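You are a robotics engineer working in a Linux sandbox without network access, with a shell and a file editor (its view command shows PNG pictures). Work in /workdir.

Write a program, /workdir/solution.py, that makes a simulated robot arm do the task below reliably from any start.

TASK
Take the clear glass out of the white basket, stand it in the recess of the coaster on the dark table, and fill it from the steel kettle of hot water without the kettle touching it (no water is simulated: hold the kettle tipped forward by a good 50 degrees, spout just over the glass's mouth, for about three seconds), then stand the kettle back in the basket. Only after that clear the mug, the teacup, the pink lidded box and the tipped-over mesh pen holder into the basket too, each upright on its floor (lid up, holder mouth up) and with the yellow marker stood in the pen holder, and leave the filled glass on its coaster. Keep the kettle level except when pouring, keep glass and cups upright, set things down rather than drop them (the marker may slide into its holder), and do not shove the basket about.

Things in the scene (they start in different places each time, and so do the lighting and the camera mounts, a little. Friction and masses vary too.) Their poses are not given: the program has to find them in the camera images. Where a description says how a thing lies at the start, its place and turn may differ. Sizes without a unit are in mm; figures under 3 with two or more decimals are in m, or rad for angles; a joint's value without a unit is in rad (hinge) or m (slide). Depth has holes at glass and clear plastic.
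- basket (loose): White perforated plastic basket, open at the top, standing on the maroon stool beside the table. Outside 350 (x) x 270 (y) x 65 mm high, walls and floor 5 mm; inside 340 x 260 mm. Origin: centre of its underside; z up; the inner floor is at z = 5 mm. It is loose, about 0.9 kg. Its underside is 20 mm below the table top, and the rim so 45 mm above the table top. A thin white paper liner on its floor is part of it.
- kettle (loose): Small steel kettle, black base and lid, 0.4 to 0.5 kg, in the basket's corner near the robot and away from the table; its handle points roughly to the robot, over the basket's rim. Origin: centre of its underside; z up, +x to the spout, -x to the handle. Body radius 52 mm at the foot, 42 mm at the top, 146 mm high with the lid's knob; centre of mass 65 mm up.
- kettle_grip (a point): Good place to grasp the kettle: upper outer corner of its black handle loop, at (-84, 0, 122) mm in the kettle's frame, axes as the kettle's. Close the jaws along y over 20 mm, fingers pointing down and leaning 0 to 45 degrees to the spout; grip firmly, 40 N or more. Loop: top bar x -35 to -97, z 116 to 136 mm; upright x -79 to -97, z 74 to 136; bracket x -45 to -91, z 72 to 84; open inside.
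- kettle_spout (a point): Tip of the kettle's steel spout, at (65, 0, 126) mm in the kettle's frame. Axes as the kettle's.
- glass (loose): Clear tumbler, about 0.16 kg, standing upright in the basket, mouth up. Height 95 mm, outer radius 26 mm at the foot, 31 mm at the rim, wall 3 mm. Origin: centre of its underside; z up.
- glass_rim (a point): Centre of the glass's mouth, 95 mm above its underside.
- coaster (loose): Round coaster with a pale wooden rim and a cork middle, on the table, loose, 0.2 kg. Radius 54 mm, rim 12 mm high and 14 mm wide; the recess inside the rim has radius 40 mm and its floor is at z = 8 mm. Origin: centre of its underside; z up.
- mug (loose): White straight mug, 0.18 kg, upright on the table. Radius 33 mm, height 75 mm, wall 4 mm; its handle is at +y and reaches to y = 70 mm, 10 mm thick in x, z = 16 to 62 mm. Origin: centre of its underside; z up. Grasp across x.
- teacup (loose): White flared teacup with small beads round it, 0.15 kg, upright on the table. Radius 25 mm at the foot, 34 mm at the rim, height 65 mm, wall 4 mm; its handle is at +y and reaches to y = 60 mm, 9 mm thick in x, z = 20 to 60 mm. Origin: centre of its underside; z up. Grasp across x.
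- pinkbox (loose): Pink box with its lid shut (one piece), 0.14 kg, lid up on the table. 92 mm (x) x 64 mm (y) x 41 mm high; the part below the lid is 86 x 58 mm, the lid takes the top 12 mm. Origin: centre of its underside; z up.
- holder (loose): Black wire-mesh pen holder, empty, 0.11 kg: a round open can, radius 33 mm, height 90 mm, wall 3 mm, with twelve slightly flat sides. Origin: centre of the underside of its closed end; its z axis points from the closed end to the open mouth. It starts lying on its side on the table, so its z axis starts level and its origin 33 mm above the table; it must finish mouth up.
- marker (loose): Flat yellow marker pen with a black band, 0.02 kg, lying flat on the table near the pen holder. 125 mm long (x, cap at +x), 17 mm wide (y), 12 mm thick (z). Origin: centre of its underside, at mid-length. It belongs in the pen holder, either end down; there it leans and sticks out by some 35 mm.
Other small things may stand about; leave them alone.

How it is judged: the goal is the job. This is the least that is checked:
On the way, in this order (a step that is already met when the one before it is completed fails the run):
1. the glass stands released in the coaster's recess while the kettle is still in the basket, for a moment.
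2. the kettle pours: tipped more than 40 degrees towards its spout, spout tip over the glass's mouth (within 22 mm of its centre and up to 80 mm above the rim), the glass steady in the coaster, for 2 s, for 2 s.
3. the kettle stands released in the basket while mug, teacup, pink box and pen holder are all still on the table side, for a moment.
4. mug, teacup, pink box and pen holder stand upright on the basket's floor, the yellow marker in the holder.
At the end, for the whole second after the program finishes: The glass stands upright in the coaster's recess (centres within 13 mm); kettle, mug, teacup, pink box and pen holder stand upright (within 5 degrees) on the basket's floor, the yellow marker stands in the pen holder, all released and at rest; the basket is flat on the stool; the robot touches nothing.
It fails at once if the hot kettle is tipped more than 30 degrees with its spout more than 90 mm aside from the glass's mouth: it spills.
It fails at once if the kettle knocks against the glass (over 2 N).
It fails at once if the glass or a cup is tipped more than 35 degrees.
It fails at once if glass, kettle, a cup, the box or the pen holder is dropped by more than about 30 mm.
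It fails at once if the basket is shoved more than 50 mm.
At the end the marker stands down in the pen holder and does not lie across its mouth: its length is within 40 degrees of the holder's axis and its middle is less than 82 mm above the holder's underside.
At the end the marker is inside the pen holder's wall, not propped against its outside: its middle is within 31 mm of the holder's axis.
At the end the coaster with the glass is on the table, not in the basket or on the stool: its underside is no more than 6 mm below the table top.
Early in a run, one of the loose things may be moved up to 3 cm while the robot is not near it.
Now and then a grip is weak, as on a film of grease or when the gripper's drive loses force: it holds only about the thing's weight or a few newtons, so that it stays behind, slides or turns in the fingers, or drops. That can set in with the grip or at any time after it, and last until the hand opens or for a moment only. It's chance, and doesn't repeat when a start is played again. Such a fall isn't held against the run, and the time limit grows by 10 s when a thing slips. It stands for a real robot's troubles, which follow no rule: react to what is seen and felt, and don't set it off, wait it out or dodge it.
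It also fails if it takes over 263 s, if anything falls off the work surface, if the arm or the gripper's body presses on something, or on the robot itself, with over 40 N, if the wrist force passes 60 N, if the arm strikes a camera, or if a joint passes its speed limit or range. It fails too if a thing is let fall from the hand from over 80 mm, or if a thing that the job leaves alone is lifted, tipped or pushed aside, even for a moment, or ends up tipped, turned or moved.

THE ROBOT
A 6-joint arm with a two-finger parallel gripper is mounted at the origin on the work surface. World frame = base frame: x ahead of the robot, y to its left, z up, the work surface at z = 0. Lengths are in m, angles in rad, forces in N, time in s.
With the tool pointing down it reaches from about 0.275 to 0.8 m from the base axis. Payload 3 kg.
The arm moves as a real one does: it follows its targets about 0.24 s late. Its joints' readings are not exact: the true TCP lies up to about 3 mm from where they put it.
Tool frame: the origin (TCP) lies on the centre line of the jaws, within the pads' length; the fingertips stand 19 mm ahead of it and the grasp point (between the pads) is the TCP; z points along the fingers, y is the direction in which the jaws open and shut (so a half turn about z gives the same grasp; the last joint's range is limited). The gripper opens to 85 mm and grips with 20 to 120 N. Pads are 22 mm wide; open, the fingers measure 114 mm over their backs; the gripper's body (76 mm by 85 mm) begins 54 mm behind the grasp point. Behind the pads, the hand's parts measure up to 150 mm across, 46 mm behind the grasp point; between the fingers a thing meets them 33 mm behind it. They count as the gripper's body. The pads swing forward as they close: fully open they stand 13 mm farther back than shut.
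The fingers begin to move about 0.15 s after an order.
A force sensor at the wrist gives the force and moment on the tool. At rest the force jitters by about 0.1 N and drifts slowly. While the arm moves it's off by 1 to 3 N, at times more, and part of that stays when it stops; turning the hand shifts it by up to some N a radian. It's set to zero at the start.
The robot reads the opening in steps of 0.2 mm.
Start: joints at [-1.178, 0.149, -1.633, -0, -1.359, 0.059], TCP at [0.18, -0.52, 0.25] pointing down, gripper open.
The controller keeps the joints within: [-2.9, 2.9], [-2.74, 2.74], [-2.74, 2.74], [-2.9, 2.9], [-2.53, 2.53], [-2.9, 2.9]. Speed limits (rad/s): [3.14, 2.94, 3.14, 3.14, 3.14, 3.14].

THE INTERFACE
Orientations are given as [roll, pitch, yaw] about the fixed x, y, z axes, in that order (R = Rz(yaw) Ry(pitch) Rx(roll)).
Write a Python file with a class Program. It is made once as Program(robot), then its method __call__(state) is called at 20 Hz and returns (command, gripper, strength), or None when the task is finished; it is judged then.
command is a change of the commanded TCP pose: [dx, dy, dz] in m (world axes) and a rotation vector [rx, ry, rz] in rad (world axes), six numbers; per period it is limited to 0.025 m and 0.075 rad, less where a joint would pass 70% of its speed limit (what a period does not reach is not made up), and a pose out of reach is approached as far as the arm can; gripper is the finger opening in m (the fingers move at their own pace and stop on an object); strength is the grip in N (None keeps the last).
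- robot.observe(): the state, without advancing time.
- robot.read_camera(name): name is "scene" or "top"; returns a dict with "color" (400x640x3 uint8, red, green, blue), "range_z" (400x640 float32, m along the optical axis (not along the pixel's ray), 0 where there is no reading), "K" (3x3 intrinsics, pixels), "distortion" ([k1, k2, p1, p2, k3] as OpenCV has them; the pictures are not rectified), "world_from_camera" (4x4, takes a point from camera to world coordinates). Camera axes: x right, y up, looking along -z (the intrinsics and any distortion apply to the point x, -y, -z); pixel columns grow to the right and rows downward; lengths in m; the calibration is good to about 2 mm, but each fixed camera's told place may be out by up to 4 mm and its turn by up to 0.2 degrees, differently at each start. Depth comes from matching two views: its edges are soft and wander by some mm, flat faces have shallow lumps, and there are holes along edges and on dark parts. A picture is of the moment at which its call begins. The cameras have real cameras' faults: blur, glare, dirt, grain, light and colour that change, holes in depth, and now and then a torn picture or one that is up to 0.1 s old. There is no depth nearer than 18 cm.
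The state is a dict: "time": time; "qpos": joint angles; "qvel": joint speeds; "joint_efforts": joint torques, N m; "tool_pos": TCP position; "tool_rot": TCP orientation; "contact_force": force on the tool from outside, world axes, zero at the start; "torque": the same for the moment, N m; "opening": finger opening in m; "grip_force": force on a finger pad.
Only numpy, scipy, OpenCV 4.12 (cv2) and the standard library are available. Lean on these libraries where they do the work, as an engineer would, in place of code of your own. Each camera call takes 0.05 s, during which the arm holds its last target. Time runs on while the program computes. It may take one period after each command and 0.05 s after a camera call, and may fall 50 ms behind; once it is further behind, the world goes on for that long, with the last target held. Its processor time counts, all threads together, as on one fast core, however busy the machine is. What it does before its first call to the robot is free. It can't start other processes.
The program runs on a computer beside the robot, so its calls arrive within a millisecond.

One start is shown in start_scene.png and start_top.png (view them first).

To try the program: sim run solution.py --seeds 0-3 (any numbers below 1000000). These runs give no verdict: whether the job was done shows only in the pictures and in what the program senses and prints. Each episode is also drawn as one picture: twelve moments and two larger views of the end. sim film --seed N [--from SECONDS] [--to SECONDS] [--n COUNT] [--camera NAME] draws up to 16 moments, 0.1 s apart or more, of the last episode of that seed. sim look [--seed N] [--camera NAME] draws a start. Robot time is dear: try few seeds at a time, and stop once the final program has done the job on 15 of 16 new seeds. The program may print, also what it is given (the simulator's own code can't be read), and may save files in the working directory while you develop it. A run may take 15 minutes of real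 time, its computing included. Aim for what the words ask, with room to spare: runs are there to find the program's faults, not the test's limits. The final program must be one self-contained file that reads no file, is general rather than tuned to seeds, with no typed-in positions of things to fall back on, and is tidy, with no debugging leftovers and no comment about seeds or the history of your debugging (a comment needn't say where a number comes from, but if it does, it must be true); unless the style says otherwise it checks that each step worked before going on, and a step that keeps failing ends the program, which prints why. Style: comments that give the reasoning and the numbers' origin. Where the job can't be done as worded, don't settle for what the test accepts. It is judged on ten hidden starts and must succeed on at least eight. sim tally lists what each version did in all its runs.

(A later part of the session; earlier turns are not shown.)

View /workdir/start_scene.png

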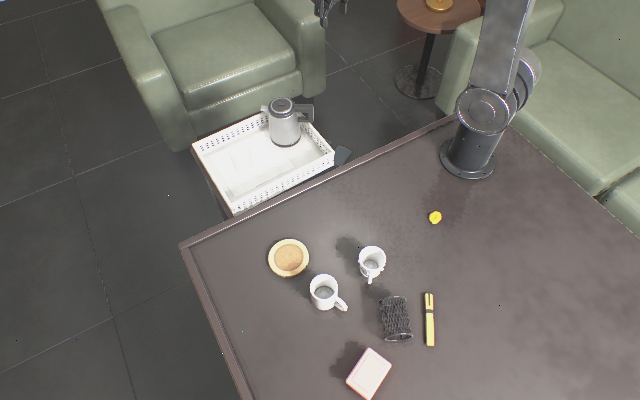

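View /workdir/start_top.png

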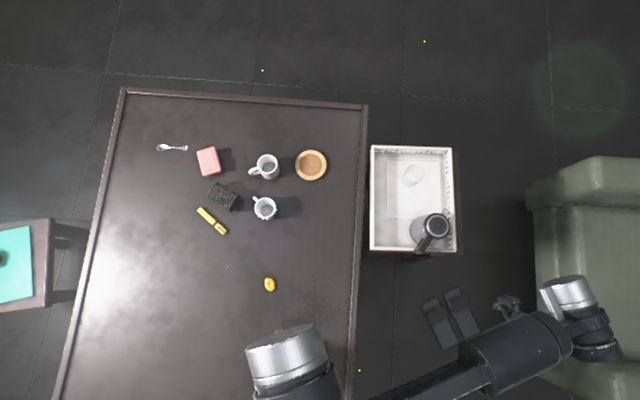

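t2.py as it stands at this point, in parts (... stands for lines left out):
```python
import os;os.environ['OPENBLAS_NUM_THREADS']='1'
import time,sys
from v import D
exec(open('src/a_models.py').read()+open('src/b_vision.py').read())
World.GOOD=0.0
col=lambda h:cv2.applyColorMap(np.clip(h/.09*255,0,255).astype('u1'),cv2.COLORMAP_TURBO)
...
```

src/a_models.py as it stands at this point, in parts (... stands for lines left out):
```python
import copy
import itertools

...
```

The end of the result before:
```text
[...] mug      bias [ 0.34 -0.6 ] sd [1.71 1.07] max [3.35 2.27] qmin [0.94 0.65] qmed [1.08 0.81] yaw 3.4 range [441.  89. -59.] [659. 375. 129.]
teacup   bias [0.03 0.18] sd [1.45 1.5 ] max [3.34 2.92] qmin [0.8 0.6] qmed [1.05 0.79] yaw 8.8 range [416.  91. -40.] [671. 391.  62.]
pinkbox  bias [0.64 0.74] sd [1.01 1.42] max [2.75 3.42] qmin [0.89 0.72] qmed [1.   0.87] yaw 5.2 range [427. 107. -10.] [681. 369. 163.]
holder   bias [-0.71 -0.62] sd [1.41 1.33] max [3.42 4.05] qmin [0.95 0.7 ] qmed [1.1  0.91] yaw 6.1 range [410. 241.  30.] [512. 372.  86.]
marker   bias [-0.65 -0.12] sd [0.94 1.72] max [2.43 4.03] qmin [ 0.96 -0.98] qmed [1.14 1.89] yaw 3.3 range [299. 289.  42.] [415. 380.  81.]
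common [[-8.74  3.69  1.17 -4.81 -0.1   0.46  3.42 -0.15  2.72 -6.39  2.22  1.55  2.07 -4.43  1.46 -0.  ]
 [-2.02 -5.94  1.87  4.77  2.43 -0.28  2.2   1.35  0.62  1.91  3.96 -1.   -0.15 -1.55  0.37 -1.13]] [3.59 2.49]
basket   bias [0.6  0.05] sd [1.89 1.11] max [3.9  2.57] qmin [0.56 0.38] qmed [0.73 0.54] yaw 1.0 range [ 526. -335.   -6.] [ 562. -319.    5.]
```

```bash
cd /workdir; python3 - <<'E'
s=open('src/b_vision.py').read()
a=s.index("    def judge(");b=s.index("    def refine(")
s=s[:a]+'''    def judge(self, pose):
        """(gain, quality): the mismatch that the thing removes, and its share of all mismatch it covers."""
        empty, full = self.residual(None), self.residual(pose)
        covered = abs(empty - full) > 0.01
        gain = np.sum(empty ** 2 - full ** 2)
        return gain, gain / max(np.sum(empty[covered] ** 2), 10.0)

    def visible(self, pose):
        """Share of the thing that the hand and arm leave open to the best-placed camera."""
        shares = [0.0]
        for camera, window, behind, usable, _ in self.patches:
            outline = camera.draw(pose, self.shape.points, window) > behind
            shares.append(np.sum(outline & usable) / max(outline.sum(), 1))
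        return max(shares)

'''+s[b:]
s=s.replace('''    GOOD = 0.55     # Match quality: recorded pictures give over 0.7 for the right thing

    def __init__(self):
        self.poses = {}
''','''    GOOD = 0.55     # Match quality; recorded pictures give over 0.75 for the right thing in the right pose
    # In this order each group is explained before it could be mistaken for a later one.
    GROUPS = (["kettle"], ["mug", "teacup", "pinkbox", "holder"], ["glass"], ["coaster"], ["marker"])

    def __init__(self):
        self.poses = {}
        self.table = None                   # outline of the table top, xy in mm
        self.clutter = np.zeros((0, 3))     # points on things that the job leaves alone
''')
a=s.index("    def track(")
s=s[:a]+'''    def still_there(self, name, views):
        """Refit a thing from its last pose; False if it no longer matches well thereabouts."""
        if name not in self.poses:
            return False
        old = self.poses[name]
        match = Match(name, old, undazzled(name, old, views), self.poses)
        pose = match.refine(old, rounds=4)
        if match.judge(pose)[1] < 0.72 or np.linalg.norm((pose - old)[:3, 3]) > 0.012:
            return False
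        self.poses[name] = pose
        return True

    def marker_in_holder(self, views):
        """Look for the marker's upper end over the holder's mouth, and note its pose if it is there."""
        holder = self.poses.get("holder")
        if holder is None or lean(holder) > 10 * DEG:
            return False
        # Its foot rests anywhere on the floor and it leans on the rim, by up to 30 degrees, or stands free.
        stands = [holder @ frame((0, 0, 0), yaw) @ frame((-foot, 0, 0.004), 0, slant - np.pi / 2)
                  @ frame((0.0625, 0, -0.006)) for yaw in np.arange(12) * np.pi / 6
                  for foot, slant in ((0.022, 28 * DEG), (0.0, 16 * DEG), (0.0, 0.0))]
        match = Match("marker", stands[-1], views, self.poses, border=25)
        pose = min(stands, key=match.cost)
        pose = match.refine(pose, turns=np.eye(3)[:2], pivot=apply(pose, np.array([-0.0625, 0, 0.006])))
        if match.judge(pose)[1] < 0.4:
            return False
        self.poses["marker"] = pose
        return True

    def update(self, views, unsure=()):
        """Bring every pose up to date. Things named in unsure may be anywhere."""
        if self.table is None:
            labels, _ = ndimage.label(views[0].near & (abs(views[0].height) < 5 * MM))
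            top = views[0].points[labels == 1 + np.bincount(labels.ravel())[1:].argmax()]
            self.table = cv2.convexHull(top[:, :2] * 1000)
            self.find_basket(views)
        else:
            match = Match("basket", self.poses["basket"], views, self.poses)
            pose = match.refine(self.poses["basket"], rounds=3)
            if match.judge(pose)[1] < 0.45 or np.linalg.norm((pose - self.poses["basket"])[:3, 3]) > 0.004:
                self.find_basket(views)
        for name in unsure:
            self.poses.pop(name, None)
        for group in self.GROUPS:
            if group == ["marker"] and self.marker_in_holder(views):
                continue
            lost = [name for name in group if not self.still_there(name, views)]
            if lost:
                self.search(lost, views)
        view = views[0]
        self.clutter = view.points[ndimage.binary_opening((self.unexplained(view) > 7 * MM) & (view.height < 0.17),
                                                          np.ones((3, 3)))]

    def align(self, views):
        """Shift the two cameras to their mean: their errors are independent, so the mean errs less."""
        gaps = []
        for name in ("kettle", "glass", "mug", "teacup", "pinkbox", "holder"):
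            a, b = (apply(Match(name, self.poses[name], [v], self.poses).refine(self.poses[name], rounds=4),
                          SHAPES[name].middle) for v in views)
            gaps.append(a - b)
        half = np.median(gaps, 0)[:2] / 2
        views[0].camera.pose[:2, 3] -= half
        views[1].camera.pose[:2, 3] += half
'''
s=s.replace('''        if names == ["marker"]:''','''        if names == ["marker"] and "coaster" in self.poses:''')
s=s.replace('''        match = Match("basket", pose, views, {}, border=20)''','''        match = Match("basket", pose, views, self.poses, border=20)''')
s=s.replace('''            if shape.cue == "height":
                usable &= view.valid[window]''','''            if shape.cue != "hole":
                usable &= view.valid[window]''')
s=s.replace('''            behind = view.scenery({n: p for n, p in others.items() if n != name}, window)''','''            behind = view.scenery({n: p for n, p in others.items() if n not in (name, "glass")}, window)''')
s=s.replace('''        for name, pose in poses.items():
            image = np.maximum(image, self.camera.draw_shape(SHAPES[name], pose, window))
''','''        for name, pose in poses.items():
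            own = self.camera.window(pose, SHAPES[name].coarse, 3)
            if all(a.start < b.stop and b.start < a.stop for a, b in zip(own, window)):
                image = np.maximum(image, self.camera.draw_shape(SHAPES[name], pose, window))
''')
open('src/b_vision.py','w').write(s)
E
cat > src/c_plan.py <<'E'


# ------------------------------------------------------------------ the robot
#
# The jaws stay level all through this job, so a hand pose is five numbers: x, y, z of the TCP,
# yaw, and tilt, by which the fingers lean from straight down towards the yaw heading. Yaw is not
# wrapped, because it stands for how far the last joint is wound.

# Fitted to logged joint angles and TCP poses, which they reproduce exactly.
JOINT_AXES = np.array([[0, 0, 1], [0, 1, 0], [0, -1, 0], [0, 0, 1], [0, -1, 0], [0, 0, 1.0]])
LINKS = np.array([[0, 0.0181, 0.283], [0, 0, 0.3768], [0, 0, 0], [0, -0.0504, 0.5043], [0, 0, 0], [0, 0, 0.2996]])
# Well inside the joints' ranges, and away from a stretched elbow (joint 3) and a straight wrist
# (joint 5), where small moves of the hand take large moves of the joints.
JOINT_LOW = np.array([-2.7, -2.5, -2.55, -2.4, -2.25, -2.7])
JOINT_HIGH = np.array([2.7, 2.5, -0.35, 2.4, -0.3, 2.7])
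JOINT_SPEED = 1.5       # rad/s; the controller cuts commands short at about 2.1
FULL_OPENING = 85 * MM


def hand_frame(pose):
    """x towards the yaw heading, y along the jaws' travel, z from the TCP back to the wrist."""
    return frame(pose[:3], pose[3], -pose[4])


def joint_path(poses, q):
    """Joint angles along closely spaced hand poses, by Newton's method from q; None if out of bounds."""
    path = []
    for pose in poses:
        goal = hand_frame(pose)
        for _ in range(6):
            rot, pos, axes, origins = np.eye(3), np.zeros(3), [], []
            for turn, axis, link in zip(Rotation.from_rotvec(JOINT_AXES * q[:, None]).as_matrix(), JOINT_AXES, LINKS):
                axes.append(rot @ axis)
                origins.append(pos)
                rot = rot @ turn
                pos = pos + rot @ link
            error = np.r_[goal[:3, 3] - pos, cv2.Rodrigues(goal[:3, :3] @ (rot * [-1, 1, -1]).T)[0].ravel()]
            q = q + np.linalg.solve(np.hstack([np.cross(axes, pos - origins), axes]).T, error)
            if abs(error).max() < 0.01:
                break
        else:
            return None
        if np.any(q < JOINT_LOW) or np.any(q > JOINT_HIGH):
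            return None
        path.append(q)
    return np.array(path)


def tip_reach(opening):
    """How far the fingertips stand ahead of the TCP: the description's end values, two more felt on the table."""
    return np.interp(opening, [0, 0.04, 0.066, 0.085], [0.019, 0.018, 0.013, 0.006])


@functools.cache
def hand_points(opening, step=9):
    """The outside of the hand in the hand frame, from the description's sizes; the wrist's from pictures."""
    gap, tip = opening / MM / 2, tip_reach(opening) / MM
    wide = max(gap + 33, 64)
    parts = [block((-39, 39), (-44, 44), (54, 150), 2 * step), block((-45, 45), (-45, 45), (150, 240), 3 * step),
             block((-60, 60), (-120, 120), (240, 350), 4 * step)]
    for side in ([1, 1, 1], [1, -1, 1]):
        parts += [block((-12, 12), (gap, gap + 16), (-tip, 22), step) * side,
                  block((-15, 15), (gap, gap + 24), (22, 36), step) * side,
                  block((-20, 20), (0, wide), (36, 100), step) * side]
    return np.vstack(parts).astype(np.float32)


def between(a, b):
    """Closely spaced hand poses on the straight way from a to b."""
    size = np.max(abs(np.subtract(b, a)) / [0.025, 0.025, 0.025, 0.1, 0.1])
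    return np.linspace(a, b, int(size) + 2)


def raised(pose, height):
    return pose + np.array([0, 0, height, 0, 0])


# ------------------------------------------------------------------ planning

class Obstacles:
    """Height map of what stands about. The hand always comes from above, so overhangs count as solid."""

    CELL = 2 * MM
    LEVELS = np.arange(-0.02, 0.17, 0.006)
    CORNER = WORK_AREA[0] - 0.1

    def __init__(self, world, without=()):
        self.size = np.round((WORK_AREA[1] + 0.1 - self.CORNER) / self.CELL).astype(int)
        points = np.vstack([world.clutter] + [apply(pose, SHAPES[name].points)
                                              for name, pose in world.poses.items() if name not in without])
        heights = np.full(self.size, NOTHING, np.float32)
        np.maximum.at(heights, self.cells(points), points[:, 2].astype(np.float32))
        self.heights = cv2.dilate(heights, np.ones((3, 3)))     # also gives back the models' INSET
        berth = cv2.getStructuringElement(cv2.MORPH_ELLIPSE, (17, 17))      # 16 mm all round
        self.wide_heights = cv2.dilate(self.heights, berth)

    def cells(self, points):
        index = np.clip(((points[..., :2] - self.CORNER) / self.CELL).astype(int), 0, self.size - 1)
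        return index[..., 0], index[..., 1]

    @functools.cached_property
    def distances(self):
        return np.stack([cv2.distanceTransform((self.heights <= level).astype(np.uint8), cv2.DIST_L2, 5)
                         for level in self.LEVELS])

    def clearance(self, points, shifts=np.zeros((1, 2))):
        """For each xy shift, the least sideways gap to anything that reaches within 4 mm of a point's height."""
        points = points[points[:, 2] < self.heights.max() + 0.01]
        if len(points) == 0:
            return np.ones(len(shifts))
        level = np.maximum(np.searchsorted(self.LEVELS, points[:, 2] - 4 * MM) - 1, 0)
        level = np.minimum(level, len(self.LEVELS) - 1)
        return self.distances[(level, *self.cells(points[:, :2] + shifts[:, None]))].min(1) * self.CELL

    def safe_height(self, pose, load, margin):
        """Lowest TCP height at which the points of load (hand frame) pass over everything by margin."""
        points = apply(hand_frame(pose), load)
        return pose[2] + margin + np.max(np.maximum(self.wide_heights[self.cells(points)], 0) - points[:, 2])

    def routes(self, start, goal, load, margin):
        """Ways from over start to over goal, best first: arcs round the base, bulged in or out.

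        Low ways are best, so that a thing that slips has not far to fall and nothing to fall on.
        """
        polar = [np.r_[np.hypot(*p[:2]), heading(p), p[2:]] for p in (start, goal)]
        count = int(np.max(abs(polar[1] - polar[0]) / [0.015, 0.025, 1, 0.1, 0.08])) + 2
        span = np.linalg.norm((goal - start)[:2])
        found = []
        for bulge in np.array([0, -0.1, 0.1, -0.2, 0.2, -0.3, 0.3, -0.4, 0.4]) * min(span, 0.6):
            path = np.linspace(*polar, count)
            radius = path[:, 0] + bulge * np.sin(np.linspace(0, np.pi, count))
            path[:, :2] = np.c_[np.cos(path[:, 1]), np.sin(path[:, 1])] * radius[:, None]
            need = np.array([self.safe_height(p, load, margin) for p in path])
            need[[0, -1]] = np.maximum(need[[0, -1]], [start[2], goal[2]])
            # Climb and sink at a gentle slope, and do not dip between obstacles.
            along = np.r_[0, np.cumsum(np.linalg.norm(np.diff(path[:, :2], axis=0), axis=1))] \
                + np.linspace(0, 0.1 * abs(goal[4] - start[4]), count)
            need = np.max(need - 0.5 * abs(along - along[:, None]), axis=1)
            path[:, 2] = np.minimum(np.maximum.accumulate(need), np.maximum.accumulate(need[::-1])[::-1])
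            found.append((path[:, 2].max() + path[:, 2].mean() + 0.2 * abs(bulge), path))
        return [path for _, path in sorted(found, key=lambda f: f[0])]

    def route(self, start, goal, load, margin, q):
        """(way, joint angles at goal) of the best route the arm can follow, or None."""
        for path in self.routes(start, goal, load, margin)[:4]:
            joints = joint_path(np.vstack([between(start, path[0]), path, between(path[-1], goal)]), q)
            if joints is not None:
                return path, joints[-1]
        return None


CARRY_MARGIN = 18 * MM      # keeps a thing passing the basket's rim under 80 mm above its floor
EMPTY_MARGIN = 30 * MM      # the empty hand moves faster, and cuts corners more
LEAST_GAP = 4 * MM          # twice the scatter of the fitted positions
AMPLE_GAP = 16 * MM

# width between the pads, opening before and after the grip, force
GRIPS = {"glass": (0.061, 0.085, 30), "kettle": (0.020, 0.055, 110), "mug": (0.066, 0.085, 30),
         "teacup": (0.067, 0.085, 30), "pinkbox": (0.064, 0.085, 30), "holder": (0.066, 0.085, 40),
         "marker": (0.017, 0.040, 30)}
HEIGHTS = {"glass": 0.095, "mug": 0.075, "teacup": 0.065, "pinkbox": 0.041, "holder": 0.090}
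KETTLE_GRIP = np.array([-0.084, 0, 0.122])
KETTLE_SPOUT = np.array([0.065, 0, 0.126])

# A layout that leaves finger room for every thing, in the basket's frame (x away from the robot,
# y to the table). The kettle keeps the corner in which it was found.
LAYOUT = {"pinkbox": (0.025, -0.06), "teacup": (0.115, -0.06), "mug": (0.08, 0.065), "holder": (-0.045, 0.07)}


def grasp_options(name, pose):
    """(penalty, hand pose) of the ways to grip a thing where it rests."""
    yaw = heading(pose[:, 0])
    if name == "kettle":
        options = [(abs(t - 20) * 1e-4, [*apply(pose, KETTLE_GRIP), yaw, t * DEG]) for t in (20, 10, 30)]
    elif name == "marker":
        # By one end, the hand leaning over that end, so that a quarter turn leaves the other hanging down.
        options = [(abs(t - 40) * 1e-4, [*apply(pose, np.array([-0.048 * end, 0, 0.021])),
                                         yaw + (end < 0) * np.pi, t * DEG]) for end in (1, -1) for t in (40, 30)]
    elif lean(pose) > 45 * DEG:
        # A lying holder or glass, likewise by its mouth. 14 mm in and 4 mm over the axis keeps the
        # rim within the 33 mm of room between the fingers.
        point = apply(pose, np.array([0, 0, HEIGHTS[name] - 0.014])) + [0, 0, 0.004]
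        options = [((45 - t) * 1e-4, [*point, heading(-pose[:, 2]), t * DEG]) for t in (45, 38, 31, 25)]
    else:
        point = apply(pose, np.array([0, 0, HEIGHTS[name] - (0.013 if name == "pinkbox" else 0.022)]))
        turns = {"pinkbox": [0], "mug": range(60, 121, 15), "teacup": range(60, 121, 15)}.get(name, range(0, 180, 15))
        options = [(abs(t - 90) * 1e-4 * (name in ("mug", "teacup")), [*point, yaw + t * DEG, 0]) for t in turns]
    # A half turn of the hand is the same grasp; prefer the one that leaves the last joint mid-range.
    result = []
    for (penalty, (x, y, z, yaw, tilt)), half in itertools.product(options, (0, 1)):
        wound = wrap(yaw + half * np.pi - np.arctan2(y, x))
        result.append((penalty + 1e-3 * abs(wound),
                       np.array([x, y, z, np.arctan2(y, x) + wound, -tilt if half else tilt])))
    return result


class Hold:
    """A thing in the hand."""

    def __init__(self, name, grasp, pose):
        self.name = name
        self.pose = np.linalg.solve(hand_frame(grasp), pose)    # in the hand frame
        # The thing's own direction that is to point up, and the point of it that is to stand on the ground.
        self.up, self.foot = np.array([0, 0, 1.0]), np.zeros(3)
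        if name == "marker":
            self.up = np.array([np.sign(np.linalg.inv(self.pose)[0, 3]), 0, 0])
            self.foot = np.array([0, 0, 0.006]) - 0.0625 * self.up

    def load(self, opening=None):
        """Points of hand and thing, in the hand frame."""
        return np.vstack([hand_points(opening or GRIPS[self.name][0]), apply(self.pose, SHAPES[self.name].coarse)])

    def upright_tilt(self):
        up = self.pose[:3, :3] @ self.up
        return np.arctan2(up[0], up[2])

    def hand_for(self, point, target, yaw, tilt):
        """Hand pose that brings a point of the thing to target."""
        return np.r_[target - apply(hand_frame([0, 0, 0, yaw, tilt]) @ self.pose, point), yaw, tilt]

    def standing_at(self, target, yaw):
        return self.hand_for(self.foot, target, yaw, self.upright_tilt())


def place_options(hold, obstacles, spots, penalties, yaw_now, turn_cost=1e-3):
    """Hand poses that stand the held thing on one of spots, best first, and at most one for each yaw."""
    load = hold.load(GRIPS[hold.name][1])
    found = []
    for turn in np.arange(-12, 13) * 15 * DEG:
        pose = hold.standing_at(spots[0], yaw_now + turn)
        if abs(pose[3] - heading(pose)) > 2.6:
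            continue
        gaps = obstacles.clearance(apply(hand_frame(pose), load), (spots - spots[0])[:, :2])
        scores = np.where(gaps >= LEAST_GAP, np.minimum(gaps, AMPLE_GAP) - penalties, -np.inf)
        best = scores.argmax()
        if scores[best] > -np.inf:
            found.append((scores[best] - turn_cost * abs(turn), hold.standing_at(spots[best], pose[3])))
    return [pose for _, pose in sorted(found, key=lambda f: -f[0])]


def goal_options(world, hold, obstacles, yaw_now, kettle_place):
    """Hand poses that put the held thing where the job wants it."""
    if hold.name in ("glass", "marker"):
        base, height = ("coaster", RECESS_Z) if hold.name == "glass" else ("holder", 0.008)
        return place_options(hold, obstacles, world.poses[base][None, :3, 3] + [0, 0, height], 0.0, yaw_now)
    wanted = np.array(LAYOUT.get(hold.name, kettle_place))
    grid = wanted + np.array(list(itertools.product(np.arange(-20, 21) * 0.014, repeat=2)))
    grid = grid[np.all(abs(grid) < [0.135, 0.095], axis=1)]
    spots = apply(world.poses["basket"], np.c_[grid, np.full(len(grid), 0.005)])
    return place_options(hold, obstacles, spots, 0.12 * np.linalg.norm(grid - wanted, axis=1), yaw_now)


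POUR_TILT = 56 * DEG        # "a good 50 degrees", with some left over for sag in the grip
POUR_GAP = 30 * MM          # spout over the rim: the kettle's belly then passes the glass by about 20 mm


def pour_path(world, hold, obstacles, yaw):
    """Hand poses from the level kettle beside the glass to the tipped one over it; None if there is no room."""
    mouth = apply(world.poses["glass"], np.array([0, 0, HEIGHTS["glass"]]))
    spout = hold.pose[:3, 0] @ hand_frame([0, 0, 0, 0, hold.upright_tilt()])[0, :3]
    sense = np.sign(spout)      # whether the spout points along the yaw heading or against it
    forward = sense * np.array([np.cos(yaw), np.sin(yaw), 0])
    load = hold.load()
    path = []
    for tip in np.linspace(0, POUR_TILT, 15):
        # The spout starts 65 mm short, to keep the body off the glass, and is over the mouth by
        # 35 degrees, before water would come.
        target = mouth + [0, 0, POUR_GAP] - forward * 0.065 * max(1 - tip / (35 * DEG), 0)
        path.append(hold.hand_for(KETTLE_SPOUT, target, yaw, hold.upright_tilt() - sense * tip))
    path = np.array(path)
    lifts = np.maximum([obstacles.safe_height(p, load, CARRY_MARGIN) - p[2] for p in path], 0)
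    path[:, 2] += np.maximum.accumulate(lifts[::-1])[::-1]
    return path if lifts[-1] < 0.015 else None
E
cat > src/d_prog.py <<'E'


# ----------------------------------------------------------------- execution

PERIOD = 0.05
# The arm is stiff (some 25 N per mm) and answers late, so wherever it may touch it goes slowly:
# on the table, a touch at 6 mm/s peaked at 32 N.
CREEP, WARY, BRISK = 0.005, 0.014, 0.12
CARRY_SPEED, EMPTY_SPEED = 0.2, 0.42
TOUCH_FORCE = 4.0       # above the 1 to 3 N by which the sensor is off in motion
BUMP_FORCE = 18.0       # above that error and the kettle's weight together
ATTEMPTS = 5
CLEARED = ("pinkbox", "teacup", "mug", "holder")    # low things first: the hand is wide further up


class Setback(Exception):
    """A step went wrong in a way that a fresh look and another try may mend."""


class GiveUp(Exception):
    """The job cannot be finished."""


class Program:
    """Runs the job as a generator that yields once for every control period."""

    def __init__(self, robot):
        self.robot = robot
        self.world = World()
        self.cameras = {}
        self.opening, self.strength = FULL_OPENING, 30
        self.hold = None            # the thing in the hand
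        self.grip_opening = None    # the opening at which it was gripped
        self.unsure = set()         # things whose whereabouts a setback has put in doubt
        self.poured = False
        self.state = self.pose = self.park = self.sent = self.kettle_place = None
        self.steps = self.run()

    def __call__(self, state):
        self.state = state
        if self.pose is None:
            self.park = self.pose = np.r_[state["tool_pos"], state["tool_rot"][2], 0]
            self.sent = self.measured_hand()
        try:
            next(self.steps)
        except StopIteration:
            return None
        except GiveUp as reason:
            print(f"Giving up: {reason}")
            return None
        target = hand_frame(self.pose)
        command = np.r_[target[:3, 3] - self.sent[:3, 3],
                        Rotation.from_matrix(target[:3, :3] @ self.sent[:3, :3].T).as_rotvec()]
        self.sent = target
        return command, self.opening, self.strength

    def say(self, text):
        print(f"{self.state['time']:5.1f} s  {text}")

    def measured_hand(self):
        hand = frame(self.state["tool_pos"])
        hand[:3, :3] = Rotation.from_euler("xyz", self.state["tool_rot"]).as_matrix() * [1, -1, -1]
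        return hand

    # --- moving

    def tick(self):
        """One period, watching for knocks and for the grip."""
        yield
        if np.linalg.norm(self.state["contact_force"]) > BUMP_FORCE + 25 * self.touching:
            self.pose = np.r_[self.state["tool_pos"] + [0, 0, 0.01], self.pose[3:]]
            for _ in range(8):
                yield
            raise Setback("the hand met something")
        if self.grip_opening is not None and self.state["opening"] < self.grip_opening - 0.008:
            raise Setback(f"the {self.hold.name} slipped out of the hand")

    touching = False

    def wait(self, seconds):
        for _ in range(round(seconds / PERIOD)):
            yield from self.tick()

    def settle(self):
        """Wait until the arm has caught up, and make up anything that the controller cut short."""
        for _ in range(2):
            yield from self.wait(0.25)
            for _ in range(20):
                if abs(self.state["qvel"]).max() < 0.02:
                    break
                yield from self.tick()
            hand = self.measured_hand()
            if abs(hand - self.sent)[:3, 3].max() < 2.5 * MM and abs(hand - self.sent)[:3, :3].max() < 0.012:
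                return
            self.sent = hand

    def follow(self, path, speed, turn_rate=1.2):
        """Move through closely spaced poses, within the speed limits, easing in and out."""
        path = np.vstack([self.pose, path])
        joints = joint_path(path, self.state["qpos"])
        if joints is None:
            raise Setback("the way is out of the arm's range")
        steps = np.diff(path, axis=0)
        times = np.r_[0, np.cumsum(np.max([np.linalg.norm(steps[:, :3], axis=1) / speed,
                                           np.linalg.norm(steps[:, 3:], axis=1) / turn_rate,
                                           abs(np.diff(joints, axis=0)).max(1) / JOINT_SPEED], 0) + 1e-6)]
        if times[-1] < 0.01:
            return
        ease = int(np.clip(times[-1] / PERIOD, 4, 9))
        clock = np.arange(-ease, times[-1] / PERIOD + ease + 1) * PERIOD
        poses = ndimage.uniform_filter1d(np.stack([np.interp(clock, times, c) for c in path.T], 1), ease, axis=0)
        for self.pose in poses[ease // 2 + 1:-(ease // 2)]:
            yield from self.tick()
        self.pose = path[-1]

    def travel(self, goal, obstacles):
        """Rise clear of everything and go to just over goal."""
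        load, margin, speed = ((self.hold.load(), CARRY_MARGIN, CARRY_SPEED) if self.hold
                               else (hand_points(self.opening), EMPTY_MARGIN, EMPTY_SPEED))
        found = obstacles.route(self.pose, goal, load, margin, self.state["qpos"])
        if found is None:
            raise Setback("there is no way there")
        yield from self.follow(between(self.pose, found[0][0]), BRISK if self.hold else 2 * BRISK)
        yield from self.follow(found[0], speed, 0.9 if self.hold else 1.3)
        yield from self.settle()

    def sink(self, height, speed):
        """Go straight down to height at a steady speed; True, and stopped, if something is touched first."""
        recent = collections.deque([self.state["contact_force"][2]], 10)
        late = 5 if speed <= CREEP else 0       # periods by which the arm trails its target
        for _ in range(max(int(np.ceil((self.pose[2] - height) / (speed * PERIOD))), 0) + late):
            self.pose = raised(self.pose, max(height - self.pose[2], -speed * PERIOD))
            yield from self.tick()
            if self.state["contact_force"][2] - np.median(recent) > TOUCH_FORCE:
                # Overshoot upwards for a moment: that stops the trailing arm sooner.
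                touch = self.state["tool_pos"][2]
                for back, periods in ((0.004 if speed <= CREEP else 0.009, 2), (0.0, 5)):
                    self.pose = raised(self.pose, touch + back - self.pose[2])
                    for _ in range(periods):
                        yield
                return True
            recent.append(self.state["contact_force"][2])
        return False

    def lower_to(self, height, speed=BRISK):
        if self.pose[2] > height:
            yield from self.follow(between(self.pose, raised(self.pose, height - self.pose[2])), speed)

    def open_hand(self, opening):
        self.hold = self.grip_opening = None
        self.opening = opening
        for _ in range(30):
            yield
            if self.state["opening"] > opening - 2 * MM:
                break

    # --- seeing

    def shots(self, camera, count):
        return [self.robot.read_camera(camera) for _ in range(count)]

    def look(self):
        """From the parking pose, which hides nothing from either camera, bring the world up to date."""
        if not self.cameras:
            shots = {c: self.shots(c, 6) for c in CAMERAS}
            self.cameras = {c: Camera(shots[c]) for c in CAMERAS}
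            views = [View(self.cameras[c], shots[c]) for c in CAMERAS]
            self.world.update(views)
            if len(self.world.poses) == len(SHAPES):
                self.world.align(views)
        else:
            if self.unsure:     # a fallen thing may be anywhere: go high
                yield from self.follow(between(self.pose, raised(self.pose, max(0.2 - self.pose[2], 0))), BRISK)
            yield from self.travel(self.park, Obstacles(self.world))
            self.world.update([View(self.cameras[c], self.shots(c, 5)) for c in CAMERAS], self.unsure)
        self.unsure = set()
        yield

    def glance(self):
        """The scene camera's view with the hand in it. The arm hides the hand from the top camera."""
        hand = self.measured_hand(), hand_points(round(self.state["opening"], 3), 2)
        return [View(self.cameras["scene"], self.shots("scene", 4), hand)]

    def has_moved(self, name, views):
        """Whether a thing is seen to have left the place where it was planned for."""
        pose = self.world.poses[name]
        match = Match(name, pose, views, self.world.poses)
        if match.visible(pose) < 0.5 or not undazzled(name, pose, views):
            return False
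        fit = match.refine(pose)
        shift = np.linalg.norm(apply(fit, SHAPES[name].middle) - apply(pose, SHAPES[name].middle))
        self.say(f"DBG moved? {name} vis {match.visible(pose):.2f} q {match.judge(fit)[1]:.2f} shift {shift*1e3:.1f}")
        return match.judge(fit)[1] < 0.4 or shift > 7 * MM

    def has_shifted_in_hand(self, views):
        """See how the thing sits between the pads, where it can slide and turn; note it if that has changed."""
        hold, hand = self.hold, self.measured_hand()
        pose = self.world.poses[hold.name] = hand @ hold.pose
        match = Match(hold.name, pose, views, self.world.poses, border=18)
        starts = [hand @ frame((0, 0, 0), 0, turn * DEG) @ hold.pose for turn in (0, -15, 15, -30, 30, -45, 45)]
        fit = match.refine(min(starts, key=match.cost), hand[:3, [0, 2]].T, hand[:3, [1]].T, rounds=8)
        before, after = match.judge(pose)[1], match.judge(fit)[1]
        turn = Rotation.from_matrix(fit[:3, :3] @ pose[:3, :3].T).magnitude()
        slide = np.linalg.norm(apply(fit, SHAPES[hold.name].middle) - apply(pose, SHAPES[hold.name].middle))
        self.say(f"DBG inhand {hold.name} vis {match.visible(pose):.2f} q {before:.2f} {after:.2f} turn {turn/DEG:.1f} slide {slide*1e3:.1f}")
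        if after < World.GOOD or after - before < 0.08 or (turn < 8 * DEG and slide < 7 * MM):
            return False
        self.say(f"the {hold.name} has shifted in the hand by {slide / MM:.0f} mm and {turn / DEG:.0f} degrees")
        hold.pose = np.linalg.solve(hand, fit)
        self.world.poses[hold.name] = fit
        return True

    # --- planning

    def surroundings(self, name):
        """(what the held thing must pass over, what it must keep off at its goal)."""
        base = {"glass": "coaster", "marker": "holder"}.get(name)
        passing = Obstacles(self.world, [name])
        return passing, Obstacles(self.world, [name, base]) if base else passing

    def plan_goal(self, hold, start, q, passing, at_goal):
        """The best hand pose for putting the thing down that the arm can reach from start, or None."""
        load = hold.load()
        for goal in goal_options(self.world, hold, at_goal, start[3], self.kettle_place)[:12]:
            if joint_path(between(start, goal), q) is not None and passing.route(start, goal, load, CARRY_MARGIN, q):
                return goal
        return None

    def plan_transfer(self, name, least_gap):
        """(grasp, goal) for a thing, or None if the fingers have less than least_gap or no way exists."""
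        pose = self.world.poses[name]
        passing, at_goal = self.surroundings(name)
        hand = hand_points(GRIPS[name][1])
        around = at_goal if name == "glass" else passing
        rated = [(around.clearance(apply(hand_frame(grasp), hand))[0], penalty, grasp)
                 for penalty, grasp in grasp_options(name, pose)]
        everything = Obstacles(self.world)
        for gap, _, grasp in sorted(rated, key=lambda r: r[1] - min(r[0], AMPLE_GAP))[:10]:
            way = gap >= least_gap and everything.route(self.pose, grasp, hand, EMPTY_MARGIN, self.state["qpos"])
            goal = self.plan_goal(Hold(name, grasp, pose), grasp, way[1], passing, at_goal) if way else None
            if goal is not None:
                self.say(f"DBG plan {name} gap {gap*1e3:.0f} grasp {grasp.round(3)} goal {goal.round(3)}")
                return grasp, goal
        return None

    def plan_pour(self, obstacles, yaws):
        """The first of the hand's yaws at which there is room to pour and the arm can do it."""
        for yaw in yaws:
            path = pour_path(self.world, self.hold, obstacles, yaw)
            way = path is not None and obstacles.route(self.pose, path[0], self.hold.load(), CARRY_MARGIN,
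                                                       self.state["qpos"])
            if way and joint_path(path, way[1]) is not None:
                return path
        return None

    # --- the job's steps

    def pick(self, name, grasp):
        width, opening, self.strength = GRIPS[name]
        self.opening = opening
        yield from self.travel(grasp, Obstacles(self.world))
        if self.has_moved(name, self.glance()):
            raise Setback(f"the {name} is not where it was")
        pose = self.world.poses[name]
        if name == "marker":
            # Too thin to trust the arm's height to 3 mm: feel for the ground, then rise by what the
            # pads swing forward as they close, and a little more.
            yield from self.lower_to(grasp[2] + 0.016)
            self.touching = True
            touched = yield from self.sink(grasp[2] + 0.004, WARY)
            if not touched and not (yield from self.sink(grasp[2] - 0.007, CREEP)):
                raise Setback("no ground was felt beside the marker")
            self.pose = raised(self.pose, 0.002)
            grasp = raised(self.pose, 0)
        else:
            # Warily past the height at which a badly placed fingertip would land on the thing.
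            top = {"kettle": pose[2, 3] + 0.136}.get(name, apply(pose, SHAPES[name].coarse)[:, 2].max())
            landing = top + tip_reach(opening) if lean(pose) < 45 * DEG else pose[2, 3] + 0.026
            yield from self.lower_to(landing + 0.004)
            if (yield from self.sink(max(landing - 0.009, grasp[2]), WARY)):
                raise Setback(f"a finger landed on the {name}")
            yield from self.lower_to(grasp[2], 0.05)
        yield from self.wait(0.25)
        self.opening = 0.0
        self.touching = True
        self.unsure.add(name)
        openings = []
        while len(openings) < 8 or (np.ptp(openings[-5:]) > 0.5 * MM and len(openings) < 40):
            yield from self.tick()
            openings.append(self.state["opening"])
        self.say(f"DBG grip {name} {openings[-1]*1e3:.1f} f {self.state['grip_force']:.1f} {self.state['contact_force'].round(1)}")
        if abs(openings[-1] - width) > 0.008:
            raise Setback(f"the jaws closed to {openings[-1] / MM:.0f} mm on the {name}")
        self.hold, self.grip_opening = Hold(name, grasp, pose), openings[-1]

    def put_down(self, goal):
        """Lower the held thing until it is felt to stand, and let go."""
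        name = self.hold.name
        self.touching = False
        yield from self.follow(between(self.pose, np.r_[goal[:2], self.pose[2], goal[3:]]), BRISK)
        yield from self.lower_to(goal[2] + 0.016)
        self.touching = True
        stands = yield from self.sink(goal[2] + 0.004, WARY)
        if not stands and name != "marker":     # the marker is let go just over the holder's floor
            stands = yield from self.sink(goal[2] - 0.012, CREEP)
        self.say(f"DBG put {name} {stands} dz {(self.pose[2]-goal[2])*1e3:.1f} f {self.state['contact_force'].round(1)}")
        self.world.poses[name] = hand_frame(np.r_[self.pose[:2], goal[2:]]) @ self.hold.pose
        yield from self.open_hand(GRIPS[name][1])
        self.unsure.discard(name)

    def pour(self, obstacles):
        turns = sorted(np.arange(-9, 10) * 15 * DEG, key=abs)
        path = self.plan_pour(obstacles, self.pose[3] + np.array(turns))
        if path is None:
            raise GiveUp("there is no room to pour")
        self.say(f"DBG pour {path[0].round(3)} {path[-1].round(3)}")
        yield from self.travel(path[0], obstacles)
        views = self.glance()
        self.has_shifted_in_hand(views)
        self.has_moved("glass", views)
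        yield from self.follow(path, 0.1, 0.45)
        yield from self.settle()
        self.has_shifted_in_hand(self.glance())
        yield from self.wait(2.7)
        self.poured = True
        yield from self.follow(path[::-1], 0.1, 0.5)
        yield from self.settle()
        self.has_shifted_in_hand(self.glance())

    def transfer(self, name, grasp, goal):
        passing, at_goal = self.surroundings(name)
        yield from self.pick(name, grasp)
        if name == "kettle" and not self.poured:
            yield from self.pour(passing)
        target = apply(hand_frame(goal) @ Hold(name, grasp, self.world.poses[name]).pose, self.hold.foot) \
            if name != "kettle" else None
        if target is not None:
            goal = self.hold.standing_at(target, goal[3])
        yield from self.travel(goal, passing)
        self.has_shifted_in_hand(self.glance())
        yield from self.put_down(goal)

    def is_done(self, name):
        poses = self.world.poses
        pose = poses[name]
        if name == "marker":
            return abs(pose[2, 0]) > 0.7
        if lean(pose) > 10 * DEG:
            return False
        if name == "glass":
            return np.linalg.norm((pose - poses["coaster"])[:2, 3]) < 9 * MM
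        return self.world.in_basket(pose[:2, 3]) and self.poured

    def run(self):
        tries = collections.Counter()
        while True:
            yield from self.look()
            missing = set(SHAPES) - set(self.world.poses)
            if missing:
                raise GiveUp(f"cannot find {missing}")
            if self.kettle_place is None:
                self.kettle_place = np.linalg.solve(self.world.poses["basket"], self.world.poses["kettle"])[:2, 3]
            stages = (["glass"], ["kettle"], CLEARED, ["marker"])
            names = next(filter(None, ([n for n in stage if not self.is_done(n)] for stage in stages)), None)
            if not names:
                self.say("everything is in its place")
                return
            plans = ((n, self.plan_transfer(n, gap)) for gap in (0.01, LEAST_GAP) for n in names)
            name, plan = next((p for p in plans if p[1]), (None, None))
            if plan is None:
                raise GiveUp(f"no way to move {names}")
            tries[name] += 1
            if tries[name] > ATTEMPTS:
                raise GiveUp(f"{ATTEMPTS} attempts with the {name} failed")
            self.say(f"moving the {name}")
            try:
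                yield from self.transfer(name, *plan)
            except Setback as reason:
                self.say(str(reason))
                yield from self.open_hand(GRIPS[name][1])
E
sed -i 's/^import copy/import collections\nimport functools/' src/a_models.py
cat > build.sh <<'E'
cat src/0_*.py src/a_*.py src/b_*.py src/c_*.py src/d_*.py > solution.py
cat solution.py src/z_log.py > dev.py
E
echo '"""x"""' > src/0_head.py
cat > src/z_log.py <<'E'

import pickle, os, time as _t
_P = Program
class Program(_P):
    def __init__(s, robot):
        super().__init__(robot); s.log=[]; s.pics=[]; s.said=[]; s.id=None; s.n=0
    def shots(s, camera, count):
        r=super().shots(camera,count)
        if s.id is None: s.id='%d_%d'%(abs(r[0]['world_from_camera'][0,3])*1e6,_t.time()%1e6); os.makedirs('logs/'+s.id,exist_ok=True); print('log',s.id)
        s.n+=1
        d,valid=merge_depth(r)
        pickle.dump(dict(t=s.state['time'],cam=camera,state=s.state,poses=dict(s.world.poses),camera=None if camera not in s.cameras else (s.cameras[camera].pose,),hold=s.hold and (s.hold.name,s.hold.pose),
            shot=dict(r[0],range_z=d,color=(sum(x['color'].astype('u2') for x in r)//len(r)).astype('u1'))),open('logs/%s/p%03d.pkl'%(s.id,s.n),'wb'))
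        return r
    def __call__(s, st):
        r=None
        try: r=super().__call__(st)
        finally:
            s.log.append(np.r_[st['time'],st['tool_pos'],s.pose,st['contact_force'],st['torque'],st['opening'],st['grip_force'],s.opening,s.strength,st['qpos']])
            if r is None or len(s.log)%10==0: np.save('logs/%s/log.npy'%s.id,np.array(s.log))
        return r
E
sh build.sh
cat > t4.py <<'E'
# offline: perception + plan the whole job on recorded starts
import os;os.environ['OPENBLAS_NUM_THREADS']='1'
import time,sys,numpy as np
from v import D
from solution import *
np.set_printoptions(precision=3,suppress=True,linewidth=200)
for i,d in enumerate(D):
    class R:
        k=0
        def read_camera(s,c): s.k+=1; return d[c][s.k%6]
    P=Program(R());t=time.process_time();st=dict(d['st']);P.state=st
    P.park=P.pose=np.r_[st["tool_pos"], st["tool_rot"][2], 0];list(P.look());w=P.world
    V=[View(P.cameras[c],d[c]) for c in CAMERAS]
    print(i,'look %.1f'%(time.process_time()-t),{n:round(Match(n,p,undazzled(n,p,V),w.poses).judge(p)[1],2).item() for n,p in w.poses.items()},'holder',round(heading(w.poses['holder'][:,2])/DEG),len(w.clutter))
    t=time.process_time();w.update(V);print('  update %.2f'%(time.process_time()-t))
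    P.kettle_place=np.linalg.solve(w.poses["basket"], w.poses["kettle"])[:2, 3]
    for stage in (["glass"], ["kettle"], list(CLEARED), ["marker"]):
      while stage:
        t=time.process_time()
        plans = ((n, P.plan_transfer(n, gap)) for gap in (0.01, LEAST_GAP) for n in stage)
        name, plan = next((p for p in plans if p[1]), (None, None))
        if not name: print('FAIL',stage);break
        if time.process_time()-t>.8:print('   slow %.2f'%(time.process_time()-t))
        stage.remove(name);h=Hold(name,plan[0],w.poses[name])
        if name=='kettle':
            P.hold=h;P.pose=plan[0];P.state=dict(st,qpos=joint_path(between(P.park,plan[0]),st['qpos'])[-1])
            p=P.plan_pour(Obstacles(w,['kettle']),P.pose[3]+np.array(sorted(np.arange(-9, 10) * 15 * DEG, key=abs)));print('         pour',p if p is None else (p[0],p[-1]))
            P.hold=None;P.pose=P.park;P.state=st
        w.poses[name]=hand_frame(plan[1])@h.pose
E
python3 t4.py > t4.out; head -60 t4.out; grep -E "FAIL|look|slow" t4.out
```

```text
0 look 3.1 {'basket': 0.75, 'kettle': 0.94, 'mug': 0.84, 'teacup': 0.87, 'pinkbox': 0.96, 'holder': 0.92, 'glass': 0.99, 'coaster': 0.97, 'marker': 0.8} holder 51 564
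  update 0.19
  0.0 s  DBG plan glass gap 94 grasp [ 0.648 -0.368  0.058 -0.54   0.   ] goal [ 0.541 -0.058  0.081 -0.54   0.   ]
  0.0 s  DBG plan kettle gap 200 grasp [ 0.413 -0.302  0.107 -1.034  0.349] goal [ 0.413 -0.302  0.107 -1.034  0.349]
         pour (array([ 0.432,  0.126,  0.205, -1.034,  0.349]), array([ 0.497,  0.017,  0.262, -1.034, -0.628]))
  0.0 s  DBG plan teacup gap 18 grasp [ 0.492  0.091  0.043 -0.643  0.   ] goal [ 0.672 -0.377  0.028 -0.381  0.   ]
   slow 0.94
  0.0 s  DBG plan mug gap 27 grasp [ 0.585  0.18   0.053 -1.124  0.   ] goal [ 0.64  -0.265  0.038 -0.862  0.   ]
   slow 0.92
  0.0 s  DBG plan pinkbox gap 79 grasp [ 0.647  0.271  0.028 -0.172  0.   ] goal [ 0.555 -0.318  0.013  0.352  0.   ]
   slow 0.84
  0.0 s  DBG plan holder gap 385 grasp [ 0.548  0.398  0.037  0.875 -0.663] goal [ 0.485 -0.253  0.061 -1.22   0.908]
   slow 0.90
  0.0 s  DBG plan marker gap 385 grasp [ 0.373  0.39   0.021  1.037 -0.698] goal [ 0.479 -0.244  0.103 -1.058  0.873]
1 look 3.5 {'basket': 0.77, 'kettle': 0.95, 'mug': 0.9, 'teacup': 0.9, 'pinkbox': 0.96, 'holder': 0.92, 'glass': 0.98, 'coaster': 0.96, 'marker': 0.78} holder 42 833
  update 0.23
  0.0 s  DBG plan glass gap 57 grasp [ 0.583 -0.287  0.058 -0.391  0.   ] goal [ 0.491 -0.018  0.081 -0.391  0.   ]
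  0.0 s  DBG plan kettle gap 264 grasp [ 0.378 -0.336  0.107 -0.706  0.349] goal [ 0.378 -0.322  0.107 -0.706  0.349]
         pour (array([ 0.328,  0.121,  0.148, -0.706,  0.349]), array([ 0.425,  0.038,  0.254, -0.706, -0.628]))
  0.0 s  DBG plan pinkbox gap 68 grasp [ 0.511  0.149  0.028 -0.698  0.   ] goal [ 0.58  -0.368  0.013 -0.698  0.   ]
   slow 0.91
  0.0 s  DBG plan teacup gap 123 grasp [0.671 0.168 0.043 0.881 0.   ] goal [ 0.641 -0.31   0.028  0.62   0.   ]
  0.0 s  DBG plan mug gap 44 grasp [ 0.57   0.376  0.053 -0.456  0.   ] goal [ 0.576 -0.257  0.038 -0.718  0.   ]
   slow 0.89
  0.0 s  DBG plan holder gap 304 grasp [ 0.466  0.368  0.037  0.716 -0.785] goal [ 0.464 -0.251  0.061 -1.379  0.785]
  0.0 s  DBG plan marker gap 265 grasp [ 0.32   0.408  0.021  1.418 -0.698] goal [ 0.46  -0.241  0.103 -1.2    0.873]
2 look 3.2 {'basket': 0.76, 'kettle': 0.95, 'mug': 0.92, 'teacup': 0.86, 'pinkbox': 0.97, 'holder': 0.91, 'glass': 0.99, 'coaster': 0.97, 'marker': 0.79} holder 56 686
  update 0.21
  0.0 s  DBG plan glass gap 65 grasp [ 0.616 -0.301  0.058 -0.447  0.   ] goal [ 0.594  0.076  0.081 -0.447  0.   ]
  0.0 s  DBG plan kettle gap 354 grasp [ 0.404 -0.314  0.107 -0.858  0.349] goal [ 0.404 -0.314  0.107 -0.858  0.349]
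         pour (array([ 0.454,  0.238,  0.215, -0.858,  0.349]), array([ 0.537,  0.142,  0.254, -0.858, -0.628]))
  0.0 s  DBG plan teacup gap 23 grasp [ 0.605  0.218  0.043 -0.846  0.   ] goal [ 0.672 -0.387  0.028 -0.322  0.   ]
   slow 0.85
  0.0 s  DBG plan pinkbox gap 23 grasp [0.631 0.319 0.028 0.212 0.   ] goal [ 0.573 -0.323  0.013 -0.05   0.   ]
  0.0 s  DBG plan mug gap 88 grasp [0.441 0.2   0.053 0.655 0.   ] goal [ 0.661 -0.261  0.038 -1.701  0.   ]
  0.0 s  DBG plan holder gap 11 grasp [ 0.555  0.408  0.037  0.981 -0.663] goal [ 0.493 -0.252  0.061 -1.375  0.908]
  0.0 s  DBG plan marker gap 71 grasp [ 0.431  0.367  0.021  1.247 -0.698] goal [ 0.487 -0.242  0.104 -1.109  0.873]
3 look 3.1 {'basket': 0.78, 'kettle': 0.96, 'mug': 0.91, 'teacup': 0.9, 'pinkbox': 0.97, 'holder': 0.91, 'glass': 0.99, 'coaster': 0.97, 'marker': 0.78} holder 59 907
  update 0.17
  0.0 s  DBG plan glass gap 62 grasp [ 0.596 -0.309  0.058 -0.603  0.   ] goal [ 0.607  0.     0.081 -0.603  0.   ]
  0.0 s  DBG plan kettle gap 295 grasp [ 0.388 -0.3    0.107 -0.998  0.349] goal [ 0.402 -0.301  0.107 -0.998  0.349]
         pour (array([ 0.491,  0.18 ,  0.215, -0.998,  0.349]), array([ 0.56 ,  0.073,  0.254, -0.998, -0.628]))
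  0.0 s  DBG plan pinkbox gap 45 grasp [0.495 0.107 0.028 0.507 0.   ] goal [ 0.576 -0.378  0.013  0.768  0.   ]
  0.0 s  DBG plan teacup gap 35 grasp [ 0.647  0.304  0.043 -0.897  0.   ] goal [ 0.645 -0.314  0.028 -2.73   0.   ]
  0.0 s  DBG plan mug gap 70 grasp [ 0.624  0.152  0.053 -1.172  0.   ] goal [ 0.573 -0.266  0.038 -0.91   0.   ]
  0.0 s  DBG plan holder gap 34 grasp [ 0.516  0.403  0.037  1.028 -0.785] goal [ 0.463 -0.245  0.061 -1.59   0.785]
  0.0 s  DBG plan marker gap 56 grasp [ 0.347  0.332  0.021  1.154 -0.698] goal [ 0.457 -0.235  0.104 -1.202  0.873]
4 look 3.1 {'basket': 0.76, 'kettle': 0.96, 'mug': 0.91, 'teacup': 0.87, 'pinkbox': 0.95, 'holder': 0.92, 'glass': 0.99, 'coaster': 0.97, 'marker': 0.81} holder 60 720
  update 0.20
  0.0 s  DBG plan glass gap 59 grasp [ 0.58  -0.318  0.058 -0.527  0.   ] goal [ 0.516  0.011  0.081 -0.527  0.   ]
  0.0 s  DBG plan kettle gap 297 grasp [ 0.368 -0.331  0.107 -0.816  0.349] goal [ 0.368 -0.317  0.107 -0.816  0.349]
         pour (array([ 0.37 ,  0.167,  0.181, -0.816,  0.349]), array([ 0.457,  0.074,  0.254, -0.816, -0.628]))
  0.0 s  DBG plan pinkbox gap 50 grasp [ 0.47   0.141  0.028 -0.578  0.   ] goal [ 0.563 -0.392  0.013 -1.102  0.   ]
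   slow 0.84
  0.0 s  DBG plan teacup gap 14 grasp [ 0.568  0.39   0.043 -0.261  0.   ] goal [ 0.64  -0.353  0.028  0.001  0.   ]
   slow 0.90
  0.0 s  DBG plan mug gap 86 grasp [0.648 0.249 0.053 1.312 0.   ] goal [ 0.58  -0.254  0.038 -1.83   0.   ]
  0.0 s  DBG plan holder gap 16 grasp [ 0.494  0.34   0.037  1.034 -0.785] goal [ 0.467 -0.255  0.061 -1.061  0.785]
  0.0 s  DBG plan marker gap 108 grasp [0.329 0.268 0.021 1.024 0.524] goal [ 0.477 -0.246  0.104  1.024 -1.047]
5 look 3.2 {'basket': 0.78, 'kettle': 0.94, 'mug': 0.87, 'teacup': 0.9, 'pinkbox': 0.97, 'holder': 0.92, 'glass': 0.99, 'coaster': 0.96, 'marker': 0.83} holder 86 732
0 look 3.1 {'basket': 0.75, 'kettle': 0.94, 'mug': 0.84, 'teacup': 0.87, 'pinkbox': 0.96, 'holder': 0.92, 'glass': 0.99, 'coaster': 0.97, 'marker': 0.8} holder 51 564
   slow 0.94
   slow 0.92
   slow 0.84
   slow 0.90
1 look 3.5 {'basket': 0.77, 'kettle': 0.95, 'mug': 0.9, 'teacup': 0.9, 'pinkbox': 0.96, 'holder': 0.92, 'glass': 0.98, 'coaster': 0.96, 'marker': 0.78} holder 42 833
   slow 0.91
   slow 0.89
2 look 3.2 {'basket': 0.76, 'kettle': 0.95, 'mug': 0.92, 'teacup': 0.86, 'pinkbox': 0.97, 'holder': 0.91, 'glass': 0.99, 'coaster': 0.97, 'marker': 0.79} holder 56 686
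   slow 0.85
3 look 3.1 {'basket': 0.78, 'kettle': 0.96, 'mug': 0.91, 'teacup': 0.9, 'pinkbox': 0.97, 'holder': 0.91, 'glass': 0.99, 'coaster': 0.97, 'marker': 0.78} holder 59 907
4 look 3.1 {'basket': 0.76, 'kettle': 0.96, 'mug': 0.91, 'teacup': 0.87, 'pinkbox': 0.95, 'holder': 0.92, 'glass': 0.99, 'coaster': 0.97, 'marker': 0.81} holder 60 720
   slow 0.84
   slow 0.90
5 look 3.2 {'basket': 0.78, 'kettle': 0.94, 'mug': 0.87, 'teacup': 0.9, 'pinkbox': 0.97, 'holder': 0.92, 'glass': 0.99, 'coaster': 0.96, 'marker': 0.83} holder 86 732
   slow 0.91
6 look 3.2 {'basket': 0.76, 'kettle': 0.96, 'mug': 0.9, 'teacup': 0.85, 'pinkbox': 0.98, 'holder': 0.93, 'glass': 0.99, 'coaster': 0.97, 'marker': 0.77} holder 49 763
   slow 0.89
   slow 0.82
7 look 3.0 {'basket': 0.78, 'kettle': 0.94, 'mug': 0.88, 'teacup': 0.84, 'pinkbox': 0.95, 'holder': 0.9, 'glass': 0.98, 'coaster': 0.96, 'marker': 0.76} holder 30 548
   slow 0.86
   slow 0.83
   slow 0.81
8 look 2.6 {'basket': 0.83, 'kettle': 0.94, 'mug': 0.92, 'teacup': 0.87, 'pinkbox': 0.96, 'holder': 0.89, 'glass': 0.99, 'coaster': 0.96, 'marker': 0.77} holder 64 807
9 look 3.4 {'basket': 0.82, 'kettle': 0.95, 'mug': 0.76, 'teacup': 0.82, 'pinkbox': 0.97, 'holder': 0.87, 'glass': 0.98, 'coaster': 0.96, 'marker': 0.77} holder 41 887
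   slow 0.97
   slow 0.83
   slow 0.89
10 look 3.2 {'basket': 0.78, 'kettle': 0.95, 'mug': 0.87, 'teacup': 0.88, 'pinkbox': 0.95, 'holder': 0.91, 'glass': 0.98, 'coaster': 0.97, 'marker': 0.8} holder 36 527
   slow 0.94
   slow 0.97
   slow 0.94
   slow 0.84
11 look 3.2 {'basket': 0.74, 'kettle': 0.93, 'mug': 0.88, 'teacup': 0.9, 'pinkbox': 0.96, 'holder': 0.89, 'glass': 0.99, 'coaster': 0.97, 'marker': 0.79} holder 38 670
   slow 0.87
   slow 0.82
12 look 3.2 {'basket': 0.73, 'kettle': 0.94, 'mug': 0.87, 'teacup': 0.92, 'pinkbox': 0.97, 'holder': 0.92, 'glass': 0.99, 'coaster': 0.97, 'marker': 0.85} holder 40 735
   slow 0.90
13 look 3.0 {'basket': 0.77, 'kettle': 0.95, 'mug': 0.91, 'teacup': 0.89, 'pinkbox': 0.98, 'holder': 0.91, 'glass': 0.99, 'coaster': 0.97, 'marker': 0.84} holder 45 666
   slow 0.99
14 look 3.1 {'basket': 0.81, 'kettle': 0.96, 'mug': 0.88, 'teacup': 0.91, 'pinkbox': 0.95, 'holder': 0.9, 'glass': 0.99, 'coaster': 0.97, 'marker': 0.83} holder 85 838
15 look 2.1 {'basket': 0.8, 'kettle': 0.96, 'mug': 0.93, 'teacup': 0.85, 'pinkbox': 0.97, 'holder': 0.89, 'glass': 0.99, 'coaster': 0.97, 'marker': 0.8} holder 49 572
```

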